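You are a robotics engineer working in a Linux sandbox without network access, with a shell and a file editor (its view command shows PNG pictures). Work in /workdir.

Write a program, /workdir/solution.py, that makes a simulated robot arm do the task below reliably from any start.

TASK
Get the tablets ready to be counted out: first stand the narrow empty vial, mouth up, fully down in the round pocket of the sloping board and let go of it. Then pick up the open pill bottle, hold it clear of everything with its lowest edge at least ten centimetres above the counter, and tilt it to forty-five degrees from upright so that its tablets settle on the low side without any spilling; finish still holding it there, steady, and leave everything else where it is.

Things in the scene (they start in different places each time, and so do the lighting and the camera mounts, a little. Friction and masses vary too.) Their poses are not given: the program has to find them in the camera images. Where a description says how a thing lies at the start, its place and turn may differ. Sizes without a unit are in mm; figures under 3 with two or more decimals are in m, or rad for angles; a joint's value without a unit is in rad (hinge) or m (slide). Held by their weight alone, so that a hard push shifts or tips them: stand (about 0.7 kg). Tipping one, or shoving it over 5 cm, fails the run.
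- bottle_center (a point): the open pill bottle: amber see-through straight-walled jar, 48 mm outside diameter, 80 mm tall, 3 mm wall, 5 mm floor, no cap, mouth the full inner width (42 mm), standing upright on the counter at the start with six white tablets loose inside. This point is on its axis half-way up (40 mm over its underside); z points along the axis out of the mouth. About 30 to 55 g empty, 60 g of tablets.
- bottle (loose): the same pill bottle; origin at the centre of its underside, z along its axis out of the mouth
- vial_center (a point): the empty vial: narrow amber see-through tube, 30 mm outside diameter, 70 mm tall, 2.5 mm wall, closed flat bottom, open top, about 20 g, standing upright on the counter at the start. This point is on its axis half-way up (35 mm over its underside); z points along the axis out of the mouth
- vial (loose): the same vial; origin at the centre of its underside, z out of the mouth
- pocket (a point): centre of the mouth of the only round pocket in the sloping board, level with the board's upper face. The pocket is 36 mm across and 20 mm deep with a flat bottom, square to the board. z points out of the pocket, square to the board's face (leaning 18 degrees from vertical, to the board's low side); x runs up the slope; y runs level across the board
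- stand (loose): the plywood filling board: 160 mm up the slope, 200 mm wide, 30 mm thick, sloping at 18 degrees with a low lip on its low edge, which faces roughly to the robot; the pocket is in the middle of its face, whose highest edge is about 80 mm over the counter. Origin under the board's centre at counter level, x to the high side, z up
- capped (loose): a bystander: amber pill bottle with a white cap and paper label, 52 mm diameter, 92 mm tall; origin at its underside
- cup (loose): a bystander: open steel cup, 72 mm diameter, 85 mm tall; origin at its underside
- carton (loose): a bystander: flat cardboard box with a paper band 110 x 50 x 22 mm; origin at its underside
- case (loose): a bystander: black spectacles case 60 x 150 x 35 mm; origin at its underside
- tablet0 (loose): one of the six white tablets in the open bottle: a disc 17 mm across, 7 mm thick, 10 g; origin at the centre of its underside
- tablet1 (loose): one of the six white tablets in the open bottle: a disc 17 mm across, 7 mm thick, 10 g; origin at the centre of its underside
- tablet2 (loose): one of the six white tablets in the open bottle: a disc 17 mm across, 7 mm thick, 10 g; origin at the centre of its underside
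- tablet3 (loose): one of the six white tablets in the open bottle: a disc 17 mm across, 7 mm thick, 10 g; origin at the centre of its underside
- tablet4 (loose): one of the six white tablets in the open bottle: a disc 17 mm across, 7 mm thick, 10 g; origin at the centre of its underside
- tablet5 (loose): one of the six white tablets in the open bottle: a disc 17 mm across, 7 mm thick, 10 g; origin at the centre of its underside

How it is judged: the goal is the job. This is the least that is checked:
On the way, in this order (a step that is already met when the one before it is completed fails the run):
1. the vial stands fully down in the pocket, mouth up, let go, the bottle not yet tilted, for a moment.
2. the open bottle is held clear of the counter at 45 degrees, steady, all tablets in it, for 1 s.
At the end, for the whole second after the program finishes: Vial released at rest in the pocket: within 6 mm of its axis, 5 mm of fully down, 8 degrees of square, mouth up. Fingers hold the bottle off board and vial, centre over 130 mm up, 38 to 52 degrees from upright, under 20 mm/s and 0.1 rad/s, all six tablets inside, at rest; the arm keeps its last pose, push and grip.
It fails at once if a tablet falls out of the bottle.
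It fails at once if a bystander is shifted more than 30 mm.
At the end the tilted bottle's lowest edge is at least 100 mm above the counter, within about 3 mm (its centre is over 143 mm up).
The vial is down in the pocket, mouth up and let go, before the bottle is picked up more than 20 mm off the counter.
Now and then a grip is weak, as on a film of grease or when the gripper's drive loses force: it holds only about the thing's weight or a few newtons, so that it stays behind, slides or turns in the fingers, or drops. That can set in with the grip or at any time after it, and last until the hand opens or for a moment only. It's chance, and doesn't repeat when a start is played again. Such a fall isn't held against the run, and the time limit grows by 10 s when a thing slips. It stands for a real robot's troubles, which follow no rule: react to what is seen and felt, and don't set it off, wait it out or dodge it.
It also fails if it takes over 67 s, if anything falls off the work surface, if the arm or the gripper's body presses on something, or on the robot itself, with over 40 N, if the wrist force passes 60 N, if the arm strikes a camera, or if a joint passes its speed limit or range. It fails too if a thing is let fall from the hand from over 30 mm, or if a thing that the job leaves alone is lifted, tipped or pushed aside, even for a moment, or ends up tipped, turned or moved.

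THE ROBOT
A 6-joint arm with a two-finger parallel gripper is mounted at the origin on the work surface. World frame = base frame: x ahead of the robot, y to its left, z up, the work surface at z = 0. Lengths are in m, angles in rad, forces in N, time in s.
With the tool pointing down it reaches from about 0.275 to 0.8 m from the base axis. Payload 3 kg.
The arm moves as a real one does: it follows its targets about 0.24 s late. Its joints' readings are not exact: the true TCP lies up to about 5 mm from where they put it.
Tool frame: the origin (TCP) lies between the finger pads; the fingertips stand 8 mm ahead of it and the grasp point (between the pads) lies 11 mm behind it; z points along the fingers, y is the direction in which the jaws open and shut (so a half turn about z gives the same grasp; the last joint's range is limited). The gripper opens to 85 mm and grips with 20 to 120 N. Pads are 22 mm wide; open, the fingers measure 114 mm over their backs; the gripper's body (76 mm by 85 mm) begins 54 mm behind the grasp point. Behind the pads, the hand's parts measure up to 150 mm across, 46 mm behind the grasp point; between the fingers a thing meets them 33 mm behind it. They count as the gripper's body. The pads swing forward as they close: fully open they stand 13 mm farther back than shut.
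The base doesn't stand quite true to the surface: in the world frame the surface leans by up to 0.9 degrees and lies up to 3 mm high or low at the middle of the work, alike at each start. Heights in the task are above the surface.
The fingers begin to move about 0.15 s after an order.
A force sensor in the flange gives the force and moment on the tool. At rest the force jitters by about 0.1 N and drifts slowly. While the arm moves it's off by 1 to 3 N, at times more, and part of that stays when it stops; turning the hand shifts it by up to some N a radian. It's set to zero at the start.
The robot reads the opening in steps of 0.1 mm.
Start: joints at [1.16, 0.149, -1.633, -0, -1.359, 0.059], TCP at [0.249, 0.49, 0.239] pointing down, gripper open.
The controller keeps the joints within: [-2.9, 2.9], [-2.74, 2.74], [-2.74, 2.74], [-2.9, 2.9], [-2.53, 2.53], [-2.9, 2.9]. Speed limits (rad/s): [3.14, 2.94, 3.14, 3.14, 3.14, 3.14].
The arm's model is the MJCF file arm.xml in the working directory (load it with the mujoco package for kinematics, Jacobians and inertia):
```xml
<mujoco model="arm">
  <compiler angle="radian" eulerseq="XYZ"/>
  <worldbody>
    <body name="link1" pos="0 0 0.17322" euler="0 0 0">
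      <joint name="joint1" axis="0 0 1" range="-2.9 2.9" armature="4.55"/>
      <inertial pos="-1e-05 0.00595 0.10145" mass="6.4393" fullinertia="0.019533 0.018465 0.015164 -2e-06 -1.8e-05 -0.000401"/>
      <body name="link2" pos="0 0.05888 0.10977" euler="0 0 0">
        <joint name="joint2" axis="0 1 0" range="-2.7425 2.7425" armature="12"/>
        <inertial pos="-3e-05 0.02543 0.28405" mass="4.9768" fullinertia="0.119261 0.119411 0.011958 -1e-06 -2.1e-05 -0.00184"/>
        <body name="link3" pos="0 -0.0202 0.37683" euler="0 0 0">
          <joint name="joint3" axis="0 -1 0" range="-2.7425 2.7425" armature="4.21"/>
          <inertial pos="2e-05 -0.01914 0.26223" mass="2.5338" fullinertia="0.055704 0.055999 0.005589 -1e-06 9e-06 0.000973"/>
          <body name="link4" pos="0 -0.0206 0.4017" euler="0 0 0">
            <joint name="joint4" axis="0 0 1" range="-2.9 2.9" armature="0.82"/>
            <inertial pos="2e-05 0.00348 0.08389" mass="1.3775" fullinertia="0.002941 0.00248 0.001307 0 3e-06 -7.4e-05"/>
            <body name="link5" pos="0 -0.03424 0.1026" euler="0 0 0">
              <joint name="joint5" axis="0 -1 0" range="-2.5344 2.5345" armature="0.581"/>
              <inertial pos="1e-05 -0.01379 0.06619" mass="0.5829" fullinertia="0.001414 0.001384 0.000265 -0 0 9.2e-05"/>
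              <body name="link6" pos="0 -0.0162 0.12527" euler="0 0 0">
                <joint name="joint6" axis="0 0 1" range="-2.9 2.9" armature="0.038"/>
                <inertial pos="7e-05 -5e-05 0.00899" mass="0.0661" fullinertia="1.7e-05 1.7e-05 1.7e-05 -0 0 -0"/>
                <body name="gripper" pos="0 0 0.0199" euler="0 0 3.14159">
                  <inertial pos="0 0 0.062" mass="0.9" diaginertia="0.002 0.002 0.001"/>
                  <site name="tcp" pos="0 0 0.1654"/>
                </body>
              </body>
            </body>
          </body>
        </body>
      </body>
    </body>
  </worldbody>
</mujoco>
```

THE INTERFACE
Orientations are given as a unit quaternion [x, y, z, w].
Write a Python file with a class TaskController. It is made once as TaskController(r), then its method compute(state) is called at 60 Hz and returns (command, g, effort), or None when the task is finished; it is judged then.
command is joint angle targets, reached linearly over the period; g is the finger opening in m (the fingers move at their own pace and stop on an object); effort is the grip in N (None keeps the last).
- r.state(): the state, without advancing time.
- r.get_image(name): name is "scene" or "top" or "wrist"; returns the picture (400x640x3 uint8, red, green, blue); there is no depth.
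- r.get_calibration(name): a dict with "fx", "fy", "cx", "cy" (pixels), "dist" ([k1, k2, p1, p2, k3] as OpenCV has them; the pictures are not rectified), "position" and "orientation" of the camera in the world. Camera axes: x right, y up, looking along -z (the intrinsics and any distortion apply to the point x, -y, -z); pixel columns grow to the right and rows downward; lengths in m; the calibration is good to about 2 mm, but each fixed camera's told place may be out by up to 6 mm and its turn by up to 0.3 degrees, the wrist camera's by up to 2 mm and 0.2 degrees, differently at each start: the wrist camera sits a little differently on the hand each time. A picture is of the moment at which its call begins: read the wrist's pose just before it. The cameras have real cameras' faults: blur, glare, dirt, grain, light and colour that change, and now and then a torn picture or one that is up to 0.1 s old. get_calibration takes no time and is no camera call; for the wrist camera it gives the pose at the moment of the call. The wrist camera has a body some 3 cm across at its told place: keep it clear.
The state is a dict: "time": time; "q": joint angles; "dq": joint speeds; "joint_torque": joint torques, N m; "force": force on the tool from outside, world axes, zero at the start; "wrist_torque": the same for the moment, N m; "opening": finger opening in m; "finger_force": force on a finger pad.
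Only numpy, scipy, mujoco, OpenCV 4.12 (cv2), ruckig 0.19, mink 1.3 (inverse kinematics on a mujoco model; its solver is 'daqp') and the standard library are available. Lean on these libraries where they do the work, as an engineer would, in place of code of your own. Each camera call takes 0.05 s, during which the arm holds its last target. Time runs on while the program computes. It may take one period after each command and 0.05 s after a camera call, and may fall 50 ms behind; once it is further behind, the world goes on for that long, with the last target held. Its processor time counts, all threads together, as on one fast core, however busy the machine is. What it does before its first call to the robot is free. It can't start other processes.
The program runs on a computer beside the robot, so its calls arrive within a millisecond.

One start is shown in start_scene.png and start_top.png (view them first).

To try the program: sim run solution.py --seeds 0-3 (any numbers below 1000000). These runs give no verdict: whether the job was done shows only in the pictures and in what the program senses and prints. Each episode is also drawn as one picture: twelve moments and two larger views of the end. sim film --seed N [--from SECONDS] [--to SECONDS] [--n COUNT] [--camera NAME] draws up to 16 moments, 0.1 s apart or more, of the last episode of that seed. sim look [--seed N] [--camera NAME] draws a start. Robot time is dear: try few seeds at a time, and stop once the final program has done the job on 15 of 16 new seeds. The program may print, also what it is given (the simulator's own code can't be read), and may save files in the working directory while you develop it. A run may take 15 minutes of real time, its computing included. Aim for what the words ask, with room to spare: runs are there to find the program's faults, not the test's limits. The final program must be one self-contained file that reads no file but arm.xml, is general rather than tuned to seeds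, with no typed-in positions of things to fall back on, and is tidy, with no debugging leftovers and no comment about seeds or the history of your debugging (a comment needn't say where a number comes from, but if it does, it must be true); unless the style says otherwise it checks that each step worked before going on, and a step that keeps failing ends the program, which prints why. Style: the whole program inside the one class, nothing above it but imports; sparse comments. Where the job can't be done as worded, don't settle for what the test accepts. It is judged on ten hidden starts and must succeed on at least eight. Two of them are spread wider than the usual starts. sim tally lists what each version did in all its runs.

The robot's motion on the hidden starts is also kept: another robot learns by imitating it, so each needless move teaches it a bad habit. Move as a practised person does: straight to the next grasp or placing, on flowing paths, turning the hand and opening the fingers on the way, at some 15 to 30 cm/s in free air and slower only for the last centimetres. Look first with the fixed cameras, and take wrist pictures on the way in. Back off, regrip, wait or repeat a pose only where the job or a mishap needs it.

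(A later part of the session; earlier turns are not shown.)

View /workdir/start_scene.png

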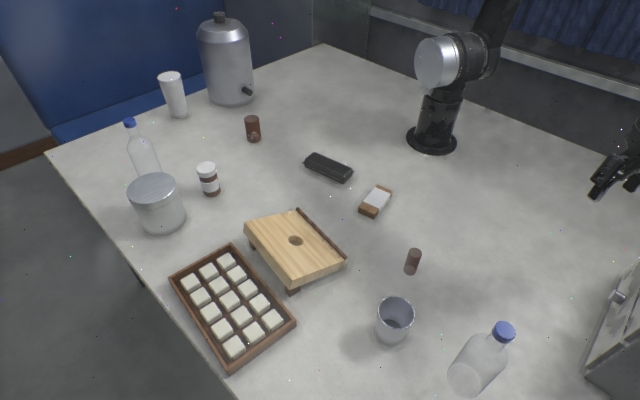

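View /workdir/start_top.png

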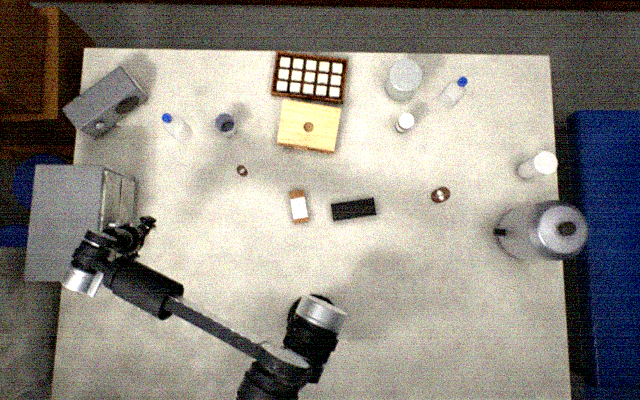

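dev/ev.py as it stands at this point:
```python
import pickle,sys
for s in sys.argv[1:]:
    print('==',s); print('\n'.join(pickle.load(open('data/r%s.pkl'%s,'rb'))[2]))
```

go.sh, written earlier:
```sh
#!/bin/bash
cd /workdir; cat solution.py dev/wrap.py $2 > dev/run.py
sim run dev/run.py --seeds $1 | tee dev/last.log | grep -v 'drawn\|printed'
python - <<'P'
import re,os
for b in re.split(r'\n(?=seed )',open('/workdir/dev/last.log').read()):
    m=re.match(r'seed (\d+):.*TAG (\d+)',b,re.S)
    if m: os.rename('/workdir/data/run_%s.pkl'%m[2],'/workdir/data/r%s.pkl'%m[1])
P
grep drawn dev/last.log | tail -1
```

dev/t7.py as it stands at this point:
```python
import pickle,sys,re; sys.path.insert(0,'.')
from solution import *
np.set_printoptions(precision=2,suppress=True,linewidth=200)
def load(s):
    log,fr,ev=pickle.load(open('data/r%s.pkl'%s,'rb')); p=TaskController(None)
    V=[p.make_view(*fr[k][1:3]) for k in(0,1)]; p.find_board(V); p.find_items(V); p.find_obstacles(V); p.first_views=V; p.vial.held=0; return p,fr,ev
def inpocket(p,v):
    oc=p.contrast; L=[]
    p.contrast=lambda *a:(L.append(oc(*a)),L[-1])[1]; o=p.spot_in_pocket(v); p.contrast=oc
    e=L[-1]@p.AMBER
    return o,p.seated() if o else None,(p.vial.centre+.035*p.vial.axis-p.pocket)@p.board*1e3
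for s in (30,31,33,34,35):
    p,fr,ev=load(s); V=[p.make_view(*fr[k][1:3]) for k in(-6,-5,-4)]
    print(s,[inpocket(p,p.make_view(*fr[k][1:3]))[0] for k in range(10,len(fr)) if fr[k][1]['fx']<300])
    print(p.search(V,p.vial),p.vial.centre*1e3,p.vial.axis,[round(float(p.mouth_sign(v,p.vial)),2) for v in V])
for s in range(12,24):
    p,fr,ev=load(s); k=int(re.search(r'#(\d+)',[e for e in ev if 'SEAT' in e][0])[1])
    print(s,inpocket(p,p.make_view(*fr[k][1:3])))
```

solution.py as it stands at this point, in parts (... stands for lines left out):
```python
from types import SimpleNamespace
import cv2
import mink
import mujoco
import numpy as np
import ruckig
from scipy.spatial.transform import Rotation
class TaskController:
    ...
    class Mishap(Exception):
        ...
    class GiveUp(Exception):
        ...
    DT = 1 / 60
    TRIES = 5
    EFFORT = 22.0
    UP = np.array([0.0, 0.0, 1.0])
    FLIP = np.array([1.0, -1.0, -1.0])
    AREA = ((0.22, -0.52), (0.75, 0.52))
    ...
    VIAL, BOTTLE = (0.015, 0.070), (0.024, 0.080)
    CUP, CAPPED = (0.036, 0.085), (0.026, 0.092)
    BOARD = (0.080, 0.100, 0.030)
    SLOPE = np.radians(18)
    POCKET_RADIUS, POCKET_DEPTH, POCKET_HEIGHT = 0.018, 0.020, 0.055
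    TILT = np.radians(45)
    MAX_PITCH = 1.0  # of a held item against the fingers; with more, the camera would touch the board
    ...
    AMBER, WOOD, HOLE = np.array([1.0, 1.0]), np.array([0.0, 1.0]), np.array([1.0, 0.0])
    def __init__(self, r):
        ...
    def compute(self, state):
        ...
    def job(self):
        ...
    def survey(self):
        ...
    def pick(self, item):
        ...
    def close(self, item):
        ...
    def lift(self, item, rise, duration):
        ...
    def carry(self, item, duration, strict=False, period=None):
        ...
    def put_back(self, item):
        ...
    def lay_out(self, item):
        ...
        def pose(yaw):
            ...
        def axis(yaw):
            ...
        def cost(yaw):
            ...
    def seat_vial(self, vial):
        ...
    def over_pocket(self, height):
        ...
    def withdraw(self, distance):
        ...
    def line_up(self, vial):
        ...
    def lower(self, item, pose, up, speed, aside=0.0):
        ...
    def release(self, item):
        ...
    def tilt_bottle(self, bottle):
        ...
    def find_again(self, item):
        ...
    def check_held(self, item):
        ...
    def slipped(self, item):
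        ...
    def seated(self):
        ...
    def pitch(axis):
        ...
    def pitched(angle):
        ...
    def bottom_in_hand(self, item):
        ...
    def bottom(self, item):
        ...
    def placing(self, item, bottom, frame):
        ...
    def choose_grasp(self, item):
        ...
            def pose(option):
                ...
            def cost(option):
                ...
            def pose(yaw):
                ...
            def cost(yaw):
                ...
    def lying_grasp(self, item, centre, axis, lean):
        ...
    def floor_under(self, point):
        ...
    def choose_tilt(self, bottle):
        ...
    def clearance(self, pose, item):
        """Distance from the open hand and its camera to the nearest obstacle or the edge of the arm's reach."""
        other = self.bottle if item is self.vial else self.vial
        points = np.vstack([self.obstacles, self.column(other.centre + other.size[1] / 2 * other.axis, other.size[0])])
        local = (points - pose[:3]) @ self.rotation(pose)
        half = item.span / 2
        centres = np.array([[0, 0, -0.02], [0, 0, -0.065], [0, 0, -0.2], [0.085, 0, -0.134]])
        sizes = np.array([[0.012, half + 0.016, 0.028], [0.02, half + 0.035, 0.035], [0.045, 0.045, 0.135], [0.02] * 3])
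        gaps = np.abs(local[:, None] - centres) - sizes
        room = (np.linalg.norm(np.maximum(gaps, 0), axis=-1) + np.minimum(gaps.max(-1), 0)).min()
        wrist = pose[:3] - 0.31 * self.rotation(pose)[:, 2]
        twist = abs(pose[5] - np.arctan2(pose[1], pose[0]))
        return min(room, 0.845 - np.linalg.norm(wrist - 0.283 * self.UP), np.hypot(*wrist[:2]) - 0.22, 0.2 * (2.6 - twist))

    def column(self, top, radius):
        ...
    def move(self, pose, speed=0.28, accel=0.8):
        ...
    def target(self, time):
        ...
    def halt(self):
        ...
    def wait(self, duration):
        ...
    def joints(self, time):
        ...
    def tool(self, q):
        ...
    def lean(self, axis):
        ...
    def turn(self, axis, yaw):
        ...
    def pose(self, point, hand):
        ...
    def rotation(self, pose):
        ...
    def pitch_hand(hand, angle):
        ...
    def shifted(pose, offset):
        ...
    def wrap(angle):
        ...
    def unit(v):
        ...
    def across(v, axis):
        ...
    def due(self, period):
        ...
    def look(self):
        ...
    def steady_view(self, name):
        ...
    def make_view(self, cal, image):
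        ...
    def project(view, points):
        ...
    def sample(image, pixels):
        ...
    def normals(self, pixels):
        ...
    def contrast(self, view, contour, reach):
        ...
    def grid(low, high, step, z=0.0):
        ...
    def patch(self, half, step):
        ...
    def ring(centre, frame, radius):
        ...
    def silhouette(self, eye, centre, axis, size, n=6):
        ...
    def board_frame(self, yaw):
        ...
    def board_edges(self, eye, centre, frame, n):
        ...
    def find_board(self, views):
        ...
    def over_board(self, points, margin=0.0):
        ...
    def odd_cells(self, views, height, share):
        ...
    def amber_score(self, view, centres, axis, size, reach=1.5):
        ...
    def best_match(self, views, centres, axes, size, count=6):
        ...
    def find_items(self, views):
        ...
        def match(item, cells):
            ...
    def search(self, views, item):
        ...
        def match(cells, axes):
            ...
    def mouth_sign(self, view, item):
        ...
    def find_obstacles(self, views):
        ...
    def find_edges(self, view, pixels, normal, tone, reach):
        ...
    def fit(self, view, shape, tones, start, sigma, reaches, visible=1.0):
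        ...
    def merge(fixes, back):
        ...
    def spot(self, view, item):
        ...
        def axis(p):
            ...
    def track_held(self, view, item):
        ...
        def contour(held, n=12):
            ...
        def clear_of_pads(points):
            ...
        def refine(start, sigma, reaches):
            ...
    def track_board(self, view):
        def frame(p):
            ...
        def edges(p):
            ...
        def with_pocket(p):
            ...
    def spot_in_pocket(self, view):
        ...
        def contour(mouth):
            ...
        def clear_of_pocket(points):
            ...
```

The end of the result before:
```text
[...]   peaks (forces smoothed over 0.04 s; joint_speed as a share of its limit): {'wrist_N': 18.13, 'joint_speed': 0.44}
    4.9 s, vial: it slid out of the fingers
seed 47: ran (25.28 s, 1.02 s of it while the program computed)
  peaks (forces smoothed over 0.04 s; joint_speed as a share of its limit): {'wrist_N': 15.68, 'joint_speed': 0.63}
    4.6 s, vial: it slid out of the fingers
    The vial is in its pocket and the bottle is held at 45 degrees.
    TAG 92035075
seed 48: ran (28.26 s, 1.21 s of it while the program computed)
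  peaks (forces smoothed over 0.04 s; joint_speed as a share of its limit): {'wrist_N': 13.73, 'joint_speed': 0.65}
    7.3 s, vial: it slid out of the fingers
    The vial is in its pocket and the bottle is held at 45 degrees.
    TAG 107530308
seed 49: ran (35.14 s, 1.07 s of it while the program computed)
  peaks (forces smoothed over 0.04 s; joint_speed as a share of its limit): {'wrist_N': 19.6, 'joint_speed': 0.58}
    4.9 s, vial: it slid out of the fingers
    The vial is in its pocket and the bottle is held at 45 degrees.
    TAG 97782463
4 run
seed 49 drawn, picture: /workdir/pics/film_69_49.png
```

```bash
cd /workdir; python - <<'E'
s=open('solution.py').read()
a=s.index("        return min(room, 0.845"); b=s.index("\n",a)
s=s[:a]+"""        reach = min(0.845 - np.linalg.norm(wrist - 0.283 * self.UP), np.hypot(*wrist[:2]) - 0.22, 0.2 * (2.6 - twist))
        # Furniture lines the counter's ends, so the wrist must not lean out towards them.
        return min(room, reach, max(0.42, abs(pose[1]) + 0.03) - abs(wrist[1]))"""+s[b:]
open('solution.py','w').write(s)
E
python dev/ev.py 47 48 49 | grep 'SEAT\|GAP\|=='; for s in 48 49; do t=$(python dev/ev.py $s | grep SEAT | cut -d' ' -f1); sim film --seed $s --from $(python -c "print($t+0.6)") --to $(python -c "print($t+1.2)") --n 3 --camera wrist; done; dev/go.sh 46 dev/drop.py; python - <<'E'
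import cv2,glob,numpy as np
f=[sorted(glob.glob('/workdir/pics/part_*_%d.png'%s))[-1] for s in(48,49)]
im=[cv2.imread(x) for x in f]; print([i.shape for i in im])
cv2.imwrite('/workdir/pics/z.png',cv2.resize(np.vstack(im),None,fx=1.6,fy=1.6,interpolation=cv2.INTER_CUBIC))
E
```

View /workdir/pics/z.png

```bash
cd /workdir; sed -n 1,420p solution.py; awk 'length>120' solution.py; wc -l solution.py
```

```text
== 47
16.27 GAP -0.4
16.93 SEATED True [-4.8 -0.3 50. ] #33 q=
== 48
18.98 GAP -4.8
19.62 SEATED True [ 0.9 -1.1 49.2] #33 q=
== 49
15.18 GAP -1.3
26.29 GAP 0.2
26.96 SEATED True [-1.5 -0.6 50.2] #46 q=
picture: /workdir/pics/part_3_48.png
picture: /workdir/pics/part_4_49.png
seed 46: ran (25.86 s, 1.11 s of it while the program computed)
  peaks (forces smoothed over 0.04 s; joint_speed as a share of its limit): {'wrist_N': 17.47, 'joint_speed': 0.46}
    4.8 s, vial: it slid out of the fingers
    Stopped: the vial lies too far across the fingers to be put in
    TAG 95397418
1 run
seed 46 drawn, picture: /workdir/pics/film_70_46.png
[(900, 1200, 3), (900, 1200, 3)]
```

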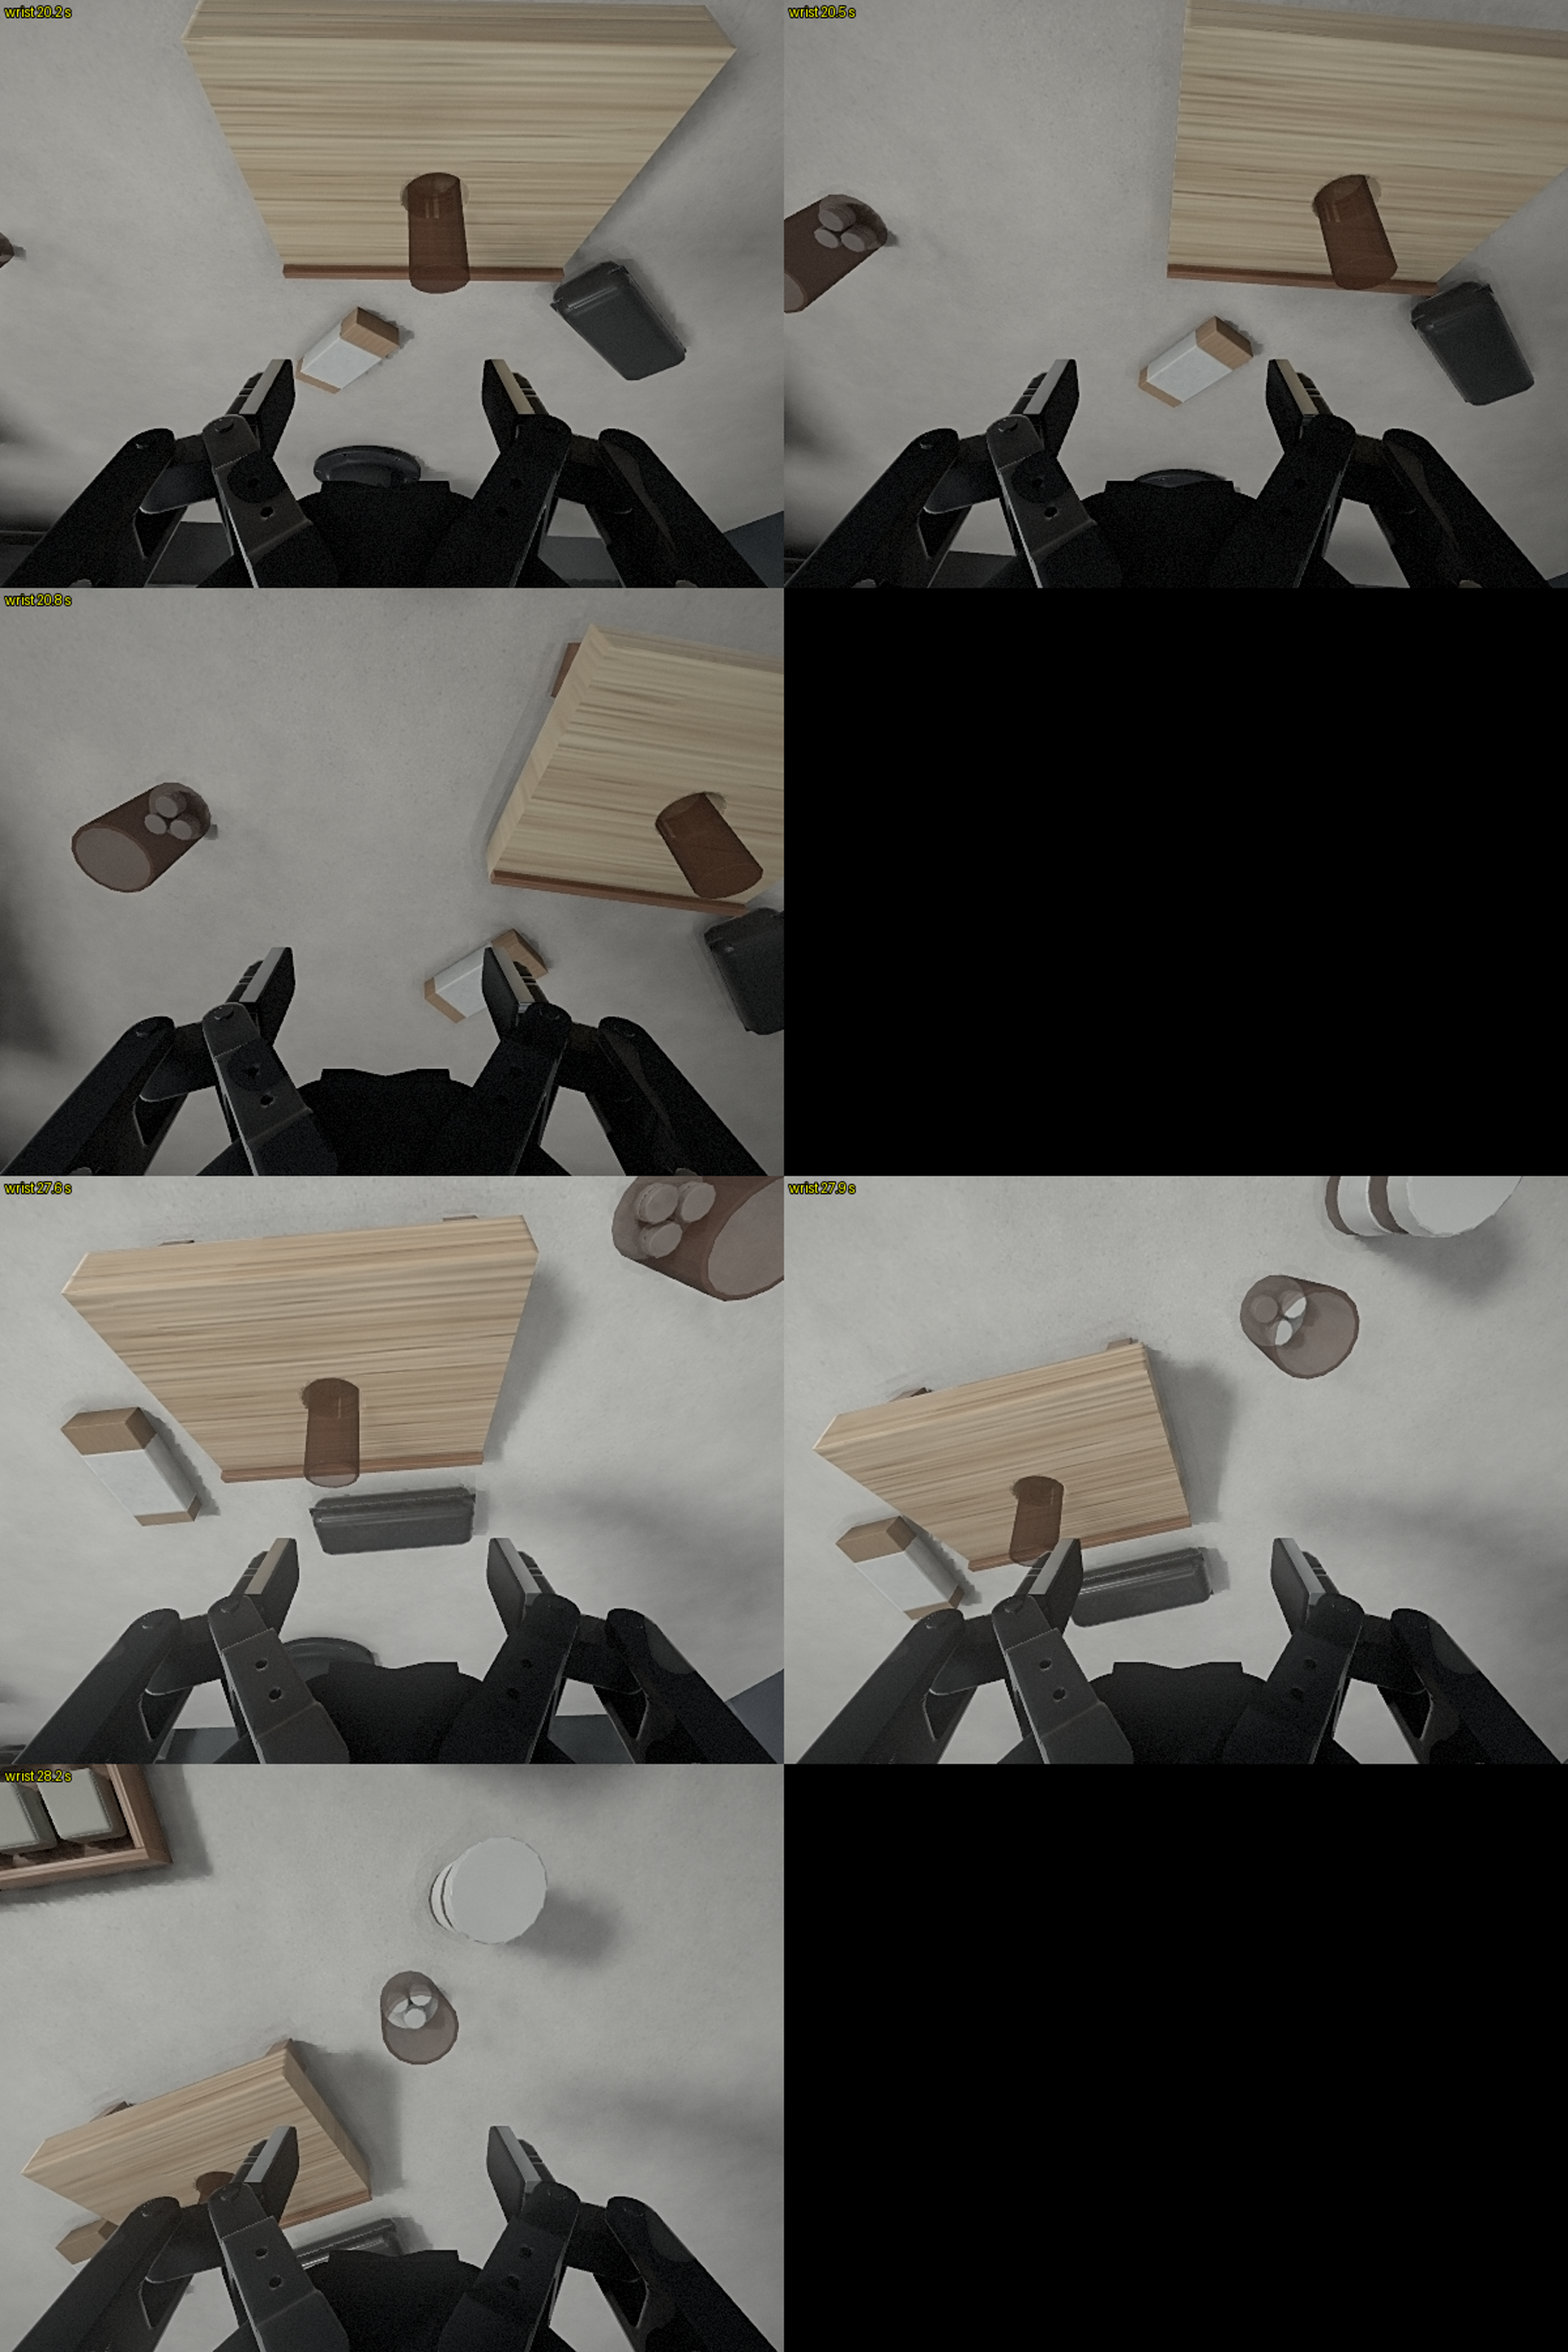

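```text
from types import SimpleNamespace

import cv2
import mink
import mujoco
import numpy as np
import ruckig
from scipy.spatial.transform import Rotation


class TaskController:
    """Stands the vial in the board's pocket, then holds the pill bottle at 45 degrees."""

    class Mishap(Exception):
        """A step did not work and may be tried again."""

    class GiveUp(Exception):
        """The job cannot go on."""

    DT = 1 / 60
    TRIES = 5
    EFFORT = 22.0
    UP = np.array([0.0, 0.0, 1.0])
    FLIP = np.array([1.0, -1.0, -1.0])
    AREA = ((0.22, -0.52), (0.75, 0.52))

    # Cylinders are (radius, height); the board is (half length, half width, thickness).
    VIAL, BOTTLE = (0.015, 0.070), (0.024, 0.080)
    CUP, CAPPED = (0.036, 0.085), (0.026, 0.092)
    BOARD = (0.080, 0.100, 0.030)
    SLOPE = np.radians(18)
    POCKET_RADIUS, POCKET_DEPTH, POCKET_HEIGHT = 0.018, 0.020, 0.055
    TILT = np.radians(45)
    MAX_PITCH = 1.0  # of a held item against the fingers; with more, the camera would touch the board

    # Weights on a picture's (darkness, warmth) maps.
    AMBER, WOOD, HOLE = np.array([1.0, 1.0]), np.array([0.0, 1.0]), np.array([1.0, 0.0])

    def __init__(self, r):
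        cv2.setNumThreads(1)
        self.r = r
        self.model = mujoco.MjModel.from_xml_path("arm.xml")
        self.data = mujoco.MjData(self.model)
        self.config = mink.Configuration(self.model)
        self.limits = [mink.ConfigurationLimit(self.model),
                       mink.VelocityLimit(self.model, {f"joint{i}": 2.0 for i in range(1, 7)})]
        self.task = mink.FrameTask("tcp", "site", 1.0, 0.3, lm_damping=1e-3)
        # bite: depth of the TCP below the mouth; span: opening on the way in; rests: "base", "side" or "pocket".
        self.vial = SimpleNamespace(name="vial", size=self.VIAL, bite=0.028, span=0.060, rests="base", held=None)
        self.bottle = SimpleNamespace(name="bottle", size=self.BOTTLE, bite=0.033, span=0.078, rests="base", held=None)
        self.grip = 0.085
        self.strokes, self.lead, self.commanded, self.last_look = [], 0.0, 0.0, -1.0
        self.script, self.aligned = None, False

    def compute(self, state):
        self.state, self.now = state, state["time"]
        self.tcp, self.hand = self.tool(state["q"])
        self.velocity = (self.tool(state["q"] + 0.01 * state["dq"])[0] - self.tcp) / 0.01
        if self.script is None:
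            self.config.update(state["q"])
            self.goal = self.pose(self.tcp, self.hand)
            self.force = np.array(state["force"], float)
            self.script = self.job()
        self.force = 0.5 * (self.force + state["force"])
        try:
            next(self.script)
        except StopIteration:
            return None
        except self.GiveUp as reason:
            print(f"Stopped: {reason}")
            return None
        return self.joints(self.r.state()["time"] + self.DT + self.lead), self.grip, self.EFFORT

    # ---- The job ----

    def job(self):
        yield from self.survey()
        for item, finish in ((self.vial, self.seat_vial), (self.bottle, self.tilt_bottle)):
            for attempt in range(self.TRIES):
                try:
                    if attempt:
                        yield from self.find_again(item)
                        if item.rests == "pocket" and self.seated():
                            yield from self.wait(self.withdraw(0.085) - 0.35)
                            break
                    yield from self.pick(item)
                    if abs(item.held[3]) > self.MAX_PITCH:
                        yield from self.lay_out(item)
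                        yield from self.pick(item)
                    yield from finish(item)
                    break
                except self.Mishap as reason:
                    print(f"{self.now:.1f} s, {item.name}: {reason}")
                    self.halt()
            else:
                raise self.GiveUp(f"the {item.name} step failed {self.TRIES} times")
        print("The vial is in its pocket and the bottle is held at 45 degrees.")

    def survey(self):
        for _ in range(self.TRIES):
            views = [self.steady_view("scene"), self.steady_view("top")]
            if self.find_board(views) and self.find_items(views):
                self.find_obstacles(views)
                self.first_views = views
                yield
                return
            yield
        raise self.GiveUp("the fixed cameras do not show the board, the vial and the bottle")

    def pick(self, item):
        grasp, expected = self.choose_grasp(item), item.centre
        back = -self.rotation(grasp())[:, 2]
        self.grip = item.span
        if self.across(self.tcp - grasp()[:3], back) > 0.02 or self.hand[:, 2] @ back > -0.95:
            gap, overlap = (0.16, 0.2) if item.rests == "side" else (0.125, 0.55)
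            yield from self.wait(self.move(grasp(gap)) - overlap)
        end = self.now + self.move(grasp(), 0.16, 0.6) + 2.0
        fixes, rest = [], self.force
        while self.strokes or not fixes or np.linalg.norm(self.tcp - self.goal[:3]) > 0.006:
            offset = self.tcp - self.goal[:3]
            if self.now > end:
                raise self.Mishap("the hand does not get there")
            if offset @ back > 0.075:
                rest = self.force
            elif (self.force - rest) @ back > 10:
                self.halt()
                yield from self.wait(self.move(grasp(0.1)))
                raise self.Mishap("the fingers ran into something")
            if self.due(0.17) and self.across(offset, back) < 0.05 and (offset @ back > 0.02 or not fixes):
                if self.spot((yield from self.look()), item):
                    fixes.append(item.centre)
                    item.centre = self.merge(fixes, back)
                    self.move(grasp(), 0.1)
                elif not fixes and offset @ back < 0.09:
                    raise self.Mishap("the wrist camera does not see it there")
            yield
        if not self.aligned and np.linalg.norm(item.centre - expected) < 0.025:
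            # The fixed cameras' error is much the same all over the counter.
            error = (item.centre - expected) * [0.8, 0.8, 0.6]
            self.pocket, self.bottle.centre = self.pocket + error, self.bottle.centre + error
        self.aligned = True
        yield from self.close(item)

    def close(self, item):
        self.grip, end = 0.0, self.now + 0.9
        while abs(self.state["opening"] - 2 * item.size[0]) > 0.006 or self.state["finger_force"] < 0.7 * self.EFFORT:
            if self.now > end:
                raise self.Mishap("no firm grip")
            yield
        self.halt()
        if item.held is None:
            item.start = item.centre
        item.held = np.r_[self.hand.T @ (item.centre - self.tcp), self.pitch(self.hand.T @ item.axis)]
        item.first_held, item.faded = item.held, False
        item.home = self.bottom(item), self.pitch_hand(self.hand, -item.held[3]) * self.FLIP

    def lift(self, item, rise, duration):
        """Starts the lift and makes sure that the item comes along."""
        self.move(self.shifted(self.goal, rise), 0.22, 0.7)
        yield from self.carry(item, 0.36, strict=True)
        yield from self.carry(item, duration - 0.36, strict=True, period=0.12)

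    def carry(self, item, duration, strict=False, period=None):
        """Lets the motion run while watching the grip; if strict, a slipping item is put back."""
        end = self.now + duration
        while self.now < end:
            self.check_held(item)
            if strict and (item.faded or self.slipped(item)):
                yield from self.put_back(item)
                raise self.Mishap("the grip was weak, so it was put back")
            if period and self.due(period):
                self.track_held((yield from self.look()), item)
            else:
                yield

    def put_back(self, item):
        place, frame = item.home
        self.halt()
        while (self.bottom(item) - place)[2] > 0.05:
            self.move(self.placing(item, place + 0.035 * self.UP, frame), 0.22, 0.6)
            yield from self.carry(item, 0.15, period=0.15)
        yield from self.carry(item, 0.3)
        if np.linalg.norm(self.bottom(item) - place) > 0.003:
            self.track_held((yield from self.look()), item)
        if (self.bottom(item) - place)[2] > 0.003:
            yield from self.lower(item, self.placing(item, place, frame), self.UP, 0.025)

    def lay_out(self, item):
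        """Lays an awkwardly lying item where it first stood, turned so that the leaning hand can take it."""
        centre = item.start + (item.size[0] - item.size[1] / 2) * self.UP

        def pose(yaw):
            hand = self.turn(self.UP, yaw) * self.FLIP
            return self.pose(centre - hand @ item.held[:3], hand)

        def axis(yaw):
            return self.rotation(pose(yaw)) @ self.pitched(np.sign(item.held[3]) * np.pi / 2)

        def cost(yaw):
            poses = pose(yaw), self.lying_grasp(item, centre, axis(yaw), np.pi / 4)
            return abs(yaw - self.goal[5]) - 500 * min(0.01, *(self.clearance(p, item) for p in poses))

        yaw = min(np.arctan2(centre[1], centre[0]) + np.arange(-2.5, 2.6, 0.25), key=cost)
        yield from self.lift(item, 0.125 * self.UP, 0.55)
        yield from self.carry(item, self.move(self.shifted(pose(yaw), 0.125 * self.UP)) - 0.2)
        yield from self.carry(item, self.move(self.shifted(pose(yaw), 0.015 * self.UP), 0.2) + 0.1)
        yield from self.lower(item, pose(yaw), self.UP, 0.025)
        yield from self.release(item)
        item.centre, item.axis = centre, axis(yaw)
        yield from self.wait(self.move(self.shifted(self.goal, 0.12 * self.UP)) - 0.25)

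    def seat_vial(self, vial):
        if vial.rests == "pocket":
            yield from self.lift(vial, 0.06 * self.board[:, 2], 0.55)
        else:
            yield from self.lift(vial, (0.15 if vial.rests == "side" else 0.125) * self.UP, 0.55)
            yield from self.carry(vial, self.move(self.over_pocket(0.065)) - 0.4, period=0.4)
        for _ in range(self.TRIES):
            yield from self.line_up(vial)
            floor = self.over_pocket(-self.POCKET_DEPTH)
            gap = yield from self.lower(vial, floor, self.board[:, 2], 0.045, -0.001 * self.board[:, 0])
            if gap < 0.006:
                break
            print(f"{self.now:.1f} s, vial: it caught {1000 * gap:.0f} mm above the pocket's floor")
            yield from self.carry(vial, self.move(self.over_pocket(0.05), 0.15) + 0.1)
        else:
            raise self.GiveUp("the vial does not go into the pocket")
        yield from self.release(vial)
        vial.rests = "pocket"
        self.withdraw(0.085)
        yield from self.wait(0.36)
        for _ in range(self.TRIES):
            if self.spot((yield from self.look()), vial) and self.seated():
                return
            yield from self.wait(0.05)
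        yield from self.wait(0.3)
        raise self.Mishap("it does not stand square in the pocket")

    def over_pocket(self, height):
        if abs(self.vial.held[3]) > self.MAX_PITCH:
            raise self.GiveUp("the vial lies too far across the fingers to be put in")
        return self.placing(self.vial, self.pocket + height * self.board[:, 2], self.board)

    def withdraw(self, distance):
        return self.move(self.shifted(self.goal, distance * self.board[:, 2]), 0.22)

    def line_up(self, vial):
        """Comes down over the pocket until two pictures agree on where it is."""
        self.move(self.over_pocket(0.010), 0.15, 0.6)
        fixes, agreed, end = [], False, self.now + 3.5
        while self.now < end:
            self.check_held(vial)
            normal = self.board[:, 2]
            offset = self.bottom(vial) - self.pocket
            if agreed and offset @ normal < 0.03 and self.across(offset, normal) < 0.0015:
                return
            if self.due(0.15) and self.across(offset, normal) < 0.03:
                view = yield from self.look()
                # Lower down, the vial's outline runs into the pocket's.
                if offset @ normal > 0.028 or vial.faded:
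                    self.track_held(view, vial)
                if self.track_board(view):
                    fixes.append(self.pocket)
                    self.pocket = self.merge(fixes, normal)
                    agreed = len(fixes) > 1 and self.across(fixes[-1] - fixes[-2], normal) < 0.001
                self.move(self.over_pocket(0.010 if fixes else 0.020), 0.1)
            yield
        if not fixes:
            raise self.GiveUp("the wrist camera does not see the pocket")

    def lower(self, item, pose, up, speed, aside=0.0):
        """Lowers the item until it touches; returns how far short of pose it stopped."""
        rest = self.force
        end = self.now + self.move(self.shifted(pose, 0.001 * up), speed, 0.3)
        creeping = False
        while (self.force - rest) @ up < 3.5 and self.now < end + 0.9:
            self.check_held(item)
            if not creeping and self.now > end - 0.2:
                creeping = True
                self.move(self.shifted(pose, aside - 0.005 * up), 0.009, 0.1)
            yield
        self.halt()
        return (self.tcp - pose[:3]) @ up

    def release(self, item):
        self.grip, end = item.span, self.now + 1.5
        while self.state["opening"] < 2 * item.size[0] + 0.014:
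            if self.now > end:
                raise self.GiveUp("the fingers do not open")
            yield

    def tilt_bottle(self, bottle):
        yield from self.lift(bottle, (0.165 if bottle.rests == "side" else 0.145) * self.UP, 0.7)
        yield from self.carry(bottle, self.move(self.choose_tilt(bottle), 0.17, 0.4) + 0.5, strict=True, period=0.3)
        yield from self.carry(bottle, 1.4, strict=True, period=0.2)
        tilt = np.arccos((self.hand @ self.pitched(bottle.held[3]))[2])
        lowest = self.bottom(bottle)[2] - bottle.size[0] * np.sin(tilt) - bottle.home[0][2]
        if abs(tilt - self.TILT) > np.radians(5) or lowest < 0.105:
            yield from self.put_back(bottle)
            raise self.Mishap("it did not reach its height and tilt")

    def find_again(self, item):
        """Opens the hand, looks between the fingers, and failing that searches from above."""
        yield from self.release(item)
        yield from self.wait(0.15)
        for _ in range(2):
            view = yield from self.look()
            if item is self.vial and np.linalg.norm(self.tcp - self.pocket) < 0.15 and self.spot_in_pocket(view):
                return
            if item.rests != "pocket" and self.spot(view, item):
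                return
        self.move(self.shifted(self.goal, max(0.24 - self.goal[2], 0) * self.UP))
        yield from self.wait(0.4)
        yield from self.wait(self.move(np.r_[self.goal[:3], 0, 0, self.goal[5]]) + 0.6)
        for _ in range(self.TRIES):
            views = [self.steady_view(name) for name in ("scene", "top", "wrist")]
            if item is self.vial and self.spot_in_pocket(views[2]) or self.search(views, item):
                yield
                return
            yield from self.wait(0.3)
        raise self.GiveUp(f"the {item.name} is nowhere to be seen")

    # ---- The item in the hand ----

    def check_held(self, item):
        if self.state["opening"] < 2 * item.size[0] - 0.005:
            raise self.Mishap("it slid out of the fingers")
        item.faded |= self.state["finger_force"] < 0.4 * self.EFFORT

    def slipped(self, item):
        change = item.held - item.first_held
        return np.linalg.norm(change[[0, 2]]) > 0.006 or abs(change[3]) > 0.15

    def seated(self):
        mouth = (self.vial.centre + self.VIAL[1] / 2 * self.vial.axis - self.pocket) @ self.board
        return np.hypot(*mouth[:2]) < 0.008 and abs(mouth[2] + self.POCKET_DEPTH - self.VIAL[1]) < 0.0045

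    @staticmethod
    def pitch(axis):
        return np.arctan2(axis[0], -axis[2])

    @staticmethod
    def pitched(angle):
        return np.stack([np.sin(angle), 0 * angle, -np.cos(angle)], -1)

    def bottom_in_hand(self, item):
        return item.held[:3] - item.size[1] / 2 * self.pitched(item.held[3])

    def bottom(self, item):
        return self.tcp + self.hand @ self.bottom_in_hand(item)

    def placing(self, item, bottom, frame):
        """The tool pose that puts the held item's underside at bottom, along frame's z."""
        hand = self.pitch_hand(frame * self.FLIP, item.held[3])
        return self.pose(bottom - hand @ self.bottom_in_hand(item), hand)

    # ---- Choosing a grasp ----

    def choose_grasp(self, item):
        """Returns grasp(gap): the tool pose that far back from the item's latest known place."""
        if item.rests == "side":
            # Leaning towards the mouth, the hand can stand the item up; from straight above it can only turn it.
            options = [(1, 45), (1, 40), (1, 50), (1, 0), (-1, 0)]

            def pose(option):
                return self.lying_grasp(item, item.centre, option[0] * item.axis, np.radians(option[1]))

            def cost(option):
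                return (abs(option[1] - 45) / 45 + 0.1 * abs(pose(option)[5] - self.goal[5])
                        - 500 * min(self.clearance(pose(option), item), 0.002))
        else:
            bearing = np.arctan2(item.centre[1], item.centre[0])
            near = self.across(self.tcp - item.centre, item.axis) < 0.02
            usual = self.goal[5] if near else bearing if item is self.vial else (bearing + self.goal[5]) / 2
            options = usual + np.radians(np.arange(-90, 91, 10))

            def pose(yaw):
                point = item.centre + (item.size[1] / 2 - item.bite) * item.axis
                return self.pose(point, self.turn(item.axis, yaw) * self.FLIP)

            def cost(yaw):
                return abs(yaw - usual) - 100 * min(self.clearance(pose(yaw), item), 0.015)

        best = min(options, key=cost)
        if self.clearance(pose(best), item) < -0.008:
            raise self.GiveUp(f"there is no room for the hand at the {item.name}")
        return lambda gap=0.0: self.shifted(pose(best), -gap * self.rotation(pose(best))[:, 2])

    def lying_grasp(self, item, centre, axis, lean):
        up = self.floor_under(centre)
        hand = self.pitch_hand(self.turn(up, np.arctan2(-axis[1], -axis[0])) * self.FLIP, lean)
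        # The fingertips must clear the counter, and on the board also its lip.
        height = 0.004 * (lean > 0) + 0.004 * self.over_board(centre)
        return self.pose(centre + (item.size[1] / 2 - item.bite) * axis + height * up, hand)

    def floor_under(self, point):
        return self.board[:, 2] if self.over_board(point) else self.UP

    def choose_tilt(self, bottle):
        yaw = self.goal[5]
        if bottle.rests == "side":
            hand = self.pitch_hand(self.turn(self.UP, yaw) * self.FLIP, self.TILT + bottle.held[3])
            return self.pose(self.goal[:3], hand)
        # Tilted across the jaws, the bottle rests on a pad and gravity cannot turn it in the grip.
        poses = [np.r_[self.goal[:3], side * self.TILT * np.array([np.cos(yaw), np.sin(yaw)]), yaw] for side in (1, -1)]
        return min(poses, key=lambda pose: abs(pose[1] - 0.2 * self.rotation(pose)[1, 2])
                   - 20 * min(self.clearance(pose, bottle), 0.03))

    def clearance(self, pose, item):
        """Distance from the open hand and its camera to the nearest obstacle or the edge of the arm's reach."""
        other = self.bottle if item is self.vial else self.vial
        points = np.vstack([self.obstacles, self.column(other.centre + other.size[1] / 2 * other.axis, other.size[0])])
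        local = (points - pose[:3]) @ self.rotation(pose)
        half = item.span / 2
        centres = np.array([[0, 0, -0.02], [0, 0, -0.065], [0, 0, -0.2], [0.085, 0, -0.134]])
        sizes = np.array([[0.012, half + 0.016, 0.028], [0.02, half + 0.035, 0.035], [0.045, 0.045, 0.135], [0.02] * 3])
        gaps = np.abs(local[:, None] - centres) - sizes
        room = (np.linalg.norm(np.maximum(gaps, 0), axis=-1) + np.minimum(gaps.max(-1), 0)).min()
        wrist = pose[:3] - 0.31 * self.rotation(pose)[:, 2]
        twist = abs(pose[5] - np.arctan2(pose[1], pose[0]))
                votes.append((score.max() - 0.3 * np.clip(1 - warmth / 0.05, 0, 1), weight * (1.02 - blown ** 2), place))
            return self.best_match(views, cells + item.size[1] / 2 * self.UP, np.tile(self.UP, (len(cells), 1)), item.size)
                   + (arm @ self.pitched(item.first_held[3] + np.pi / 2) + shift)[:, None] * self.pitched(angle + np.pi / 2))
886 solution.py
```

```bash
cd /workdir; cat > dev/t10.py <<'E'
exec(open('dev/t7.py').read().split('for s in (30')[0])
ims=[]
for s in (46,47,48,49,34):
    p,fr,ev=load(s); p.vial.rests='side'; o=[]
    for e in ev:
        m=re.search(r'spot vial True \[(.*?)\] \[(.*?)\] #(\d+)',e)
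        if m:
            c,a=np.array(m[1].split(),float)/1e3,np.array(m[2].split(),float)/100; k=int(m[3])
            if abs(a[2])<.3:
                p.vial.centre,p.vial.axis=c,a; v=p.make_view(*fr[k][1:3]); o.append((k,round(float(p.mouth_sign(v,p.vial)),2)))
                if s==48: ims.append(cv2.resize(cv2.getRectSubPix(fr[k][2],(130,130),tuple(p.project(v,c))),None,fx=3,fy=3,interpolation=cv2.INTER_CUBIC))
    print(s,o)
cv2.imwrite('pics/z.png',np.clip(np.hstack([ims[0]]+ims[1::2])*2.,0,255)[...,::-1])
E
python dev/t10.py; python dev/ev.py 48 | grep 'spot vial\|MATCH'| tail -14;  python dev/ev.py 46 | grep -v 'held' | tail -32
```

View /workdir/pics/z.png

```text
46 [(14, 0.16), (15, 0.18), (16, 0.2), (17, 0.21), (18, 0.23), (19, 0.26), (20, 0.29), (21, 0.26), (24, 0.22), (25, 0.25), (26, 0.24), (27, 0.27), (28, 0.28), (29, 0.26), (30, 0.18)]
47 [(14, 0.19), (15, 0.24), (16, 0.26), (17, 0.29), (18, 0.29), (19, 0.25), (20, 0.12), (21, 0.07)]
48 [(15, -0.02), (16, -0.05), (17, -0.06), (18, 0.0), (19, 0.01), (20, 0.01), (21, -0.02), (22, -0.06)]
49 [(14, 0.05), (15, 0.07), (16, 0.09), (17, 0.08), (18, 0.05), (19, 0.07), (20, 0.02), (21, 0.02), (24, 0.09), (25, 0.1), (26, 0.11), (27, 0.1), (28, 0.07), (29, -0.01), (30, -0.04)]
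34 [(17, 0.09), (18, 0.09), (19, 0.13), (20, 0.11), (21, 0.14), (22, 0.13), (23, 0.1), (24, 0.1), (25, 0.08), (26, 0.08)]
7.90 spot vial False [ 534.6 -416.7   22.2] [  0.   0. 100.] #11 q=0.00 tcp [ 515.3 -268.3  157.1]
7.97 spot vial False [ 534.6 -416.7   22.2] [  0.   0. 100.] #12 q=0.00 tcp [ 515.4 -268.8  157.4]
9.53 MATCH 0.55 [ 414.  -190.3   31.3] [  0.   0. 100.] #15
9.53 MATCH 0.93 [ 612.  -414.5   11.3] [100.   0.   0.] #15
9.53 MATCH 0.41 [459.2 -78.2  48.8] [-11.9  99.3   0.8] #15
9.53 spot vial True [ 607.8 -411.1   -1.1] [ 99.2 -12.3   0. ] #15 q=0.43,1.00 tcp [ 515.2 -269.6  240.1]
12.07 spot vial True [ 610.  -408.8    1.8] [-99.3  12.2   0. ] #16 q=1.00 tcp [ 504.4 -362.7  144.8]
12.28 spot vial True [ 610.7 -408.4    3. ] [-99.3  12.2   0. ] #17 q=1.00 tcp [ 497.8 -383.5  125.8]
12.47 spot vial True [ 610.7 -408.2    3.9] [-99.2  12.3   0. ] #18 q=1.00 tcp [ 500.9 -390.   110.4]
12.68 spot vial True [ 610.9 -408.4    3.8] [-99.2  12.4   0. ] #19 q=1.00 tcp [ 515.8 -396.1   92.5]
12.88 spot vial True [ 610.6 -408.7    3.8] [-99.2  12.3   0. ] #20 q=1.00 tcp [ 537.7 -399.1   72. ]
13.07 spot vial True [ 610.3 -408.9    4.2] [-99.2  12.4   0. ] #21 q=1.00 tcp [ 560.3 -402.    50.1]
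13.28 spot vial True [ 610.  -409.1    4.3] [-99.2  12.2   0. ] #22 q=1.00 tcp [ 582.  -404.9   28. ]
19.62 spot vial True [509.5   3.   62.8] [-29.9  -6.6  95.2] #33 q=1.00 tcp [512.7   4.2  69.5]
2.42 spot vial True [435.2 311.9  32.9] [  0.   0. 100.] #5 q=1.00 tcp [436.3 312.8  85.4]
2.75 close
3.12 closed [-0.3 -0.2  7.8  0.9]
5.47 spot vial False [435.2 311.9  32.9] [  0.   0. 100.] #10 q=0.00 tcp [513.9 151.8 165.9]
5.53 spot vial False [435.2 311.9  32.9] [  0.   0. 100.] #11 q=0.00 tcp [513.9 152.2 166.1]
7.12 board True [656.9 -85.8  46.3] #14 q=0.79,0.83 off [-71.3 248.2 181.3]
7.12 MATCH 0.38 [538.  266.   26.3] [  0.   0. 100.] #14
7.12 MATCH 0.99 [523.  268.    6.3] [70.7 70.7  0. ] #14
7.12 MATCH 0.53 [578.5 -28.4  35.9] [-7.7 99.7  0.6] #14
7.12 spot vial True [522.9 269.2   7.8] [67.5 73.7  0. ] #14 q=0.29,1.00 tcp [514.1 151.7 240.2]
9.32 spot vial True [523.6 267.2   8.1] [67.5 73.7  0. ] #15 q=1.00 tcp [517.7 225.7 190.9]
9.53 spot vial True [524.2 266.5   9.4] [67.6 73.7  0. ] #16 q=1.00 tcp [518.1 252.3 173.1]
9.72 spot vial True [524.6 266.6  10.4] [67.8 73.5  0. ] #17 q=1.00 tcp [520.2 261.3 164.1]
9.93 spot vial True [524.8 266.6  10.8] [67.5 73.8  0. ] #18 q=1.00 tcp [521.9 262.7 142.9]
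10.12 spot vial True [524.9 266.6  11.4] [67.5 73.8  0. ] #19 q=0.98 tcp [520.4 261.8 111.1]
10.32 spot vial True [525.1 266.5  12. ] [67.7 73.6  0. ] #20 q=0.98 tcp [520.3 261.8  79.6]
10.53 spot vial True [525.2 266.4  12.3] [67.7 73.6  0. ] #21 q=0.98 tcp [520.3 261.8  48.4]
10.81 close
11.19 closed [   6.6    0.4    0.7 1571.4]
13.94 lower
15.03 GAP 0.1
18.91 spot vial True [431.6 313.9  14.6] [ 99.3 -12.    0. ] #24 q=0.98 tcp [544.1 303.4 135. ]
19.11 spot vial True [431.9 313.8  15.4] [ 99.2 -12.2   0. ] #25 q=0.98 tcp [549.8 302.3 133.8]
19.31 spot vial True [432.  313.8  15.5] [ 99.2 -12.3   0. ] #26 q=1.00 tcp [547.2 301.5 130. ]
19.51 spot vial True [431.8 314.   15.2] [ 99.3 -12.2   0. ] #27 q=0.98 tcp [531.5 298.8 110.2]
19.71 spot vial True [432.2 314.   15.3] [ 99.2 -12.3   0. ] #28 q=0.98 tcp [510.9 301.5  90.4]
19.91 spot vial True [432.4 314.1  15.2] [ 99.2 -12.4   0. ] #29 q=0.98 tcp [488.9 304.3  68. ]
20.11 spot vial True [432.8 314.2  15.1] [ 99.2 -12.5   0. ] #30 q=0.98 tcp [466.8 307.2  45.5]
20.41 close
20.79 closed [   2.1    0.     8.3 -785.2]
24.18 board True [655.  -84.3  48.9] #38 q=0.60,0.74 off [-3.  26.3 69.3]
24.36 board True [655.2 -84.7  49.3] #39 q=0.62,0.72 off [24.  13.2 54.8]
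[ WARN:0@3.480] global loadsave.cpp:1063 imwrite_ Unsupported depth image for selected encoder is fallbacked to CV_8U.
```

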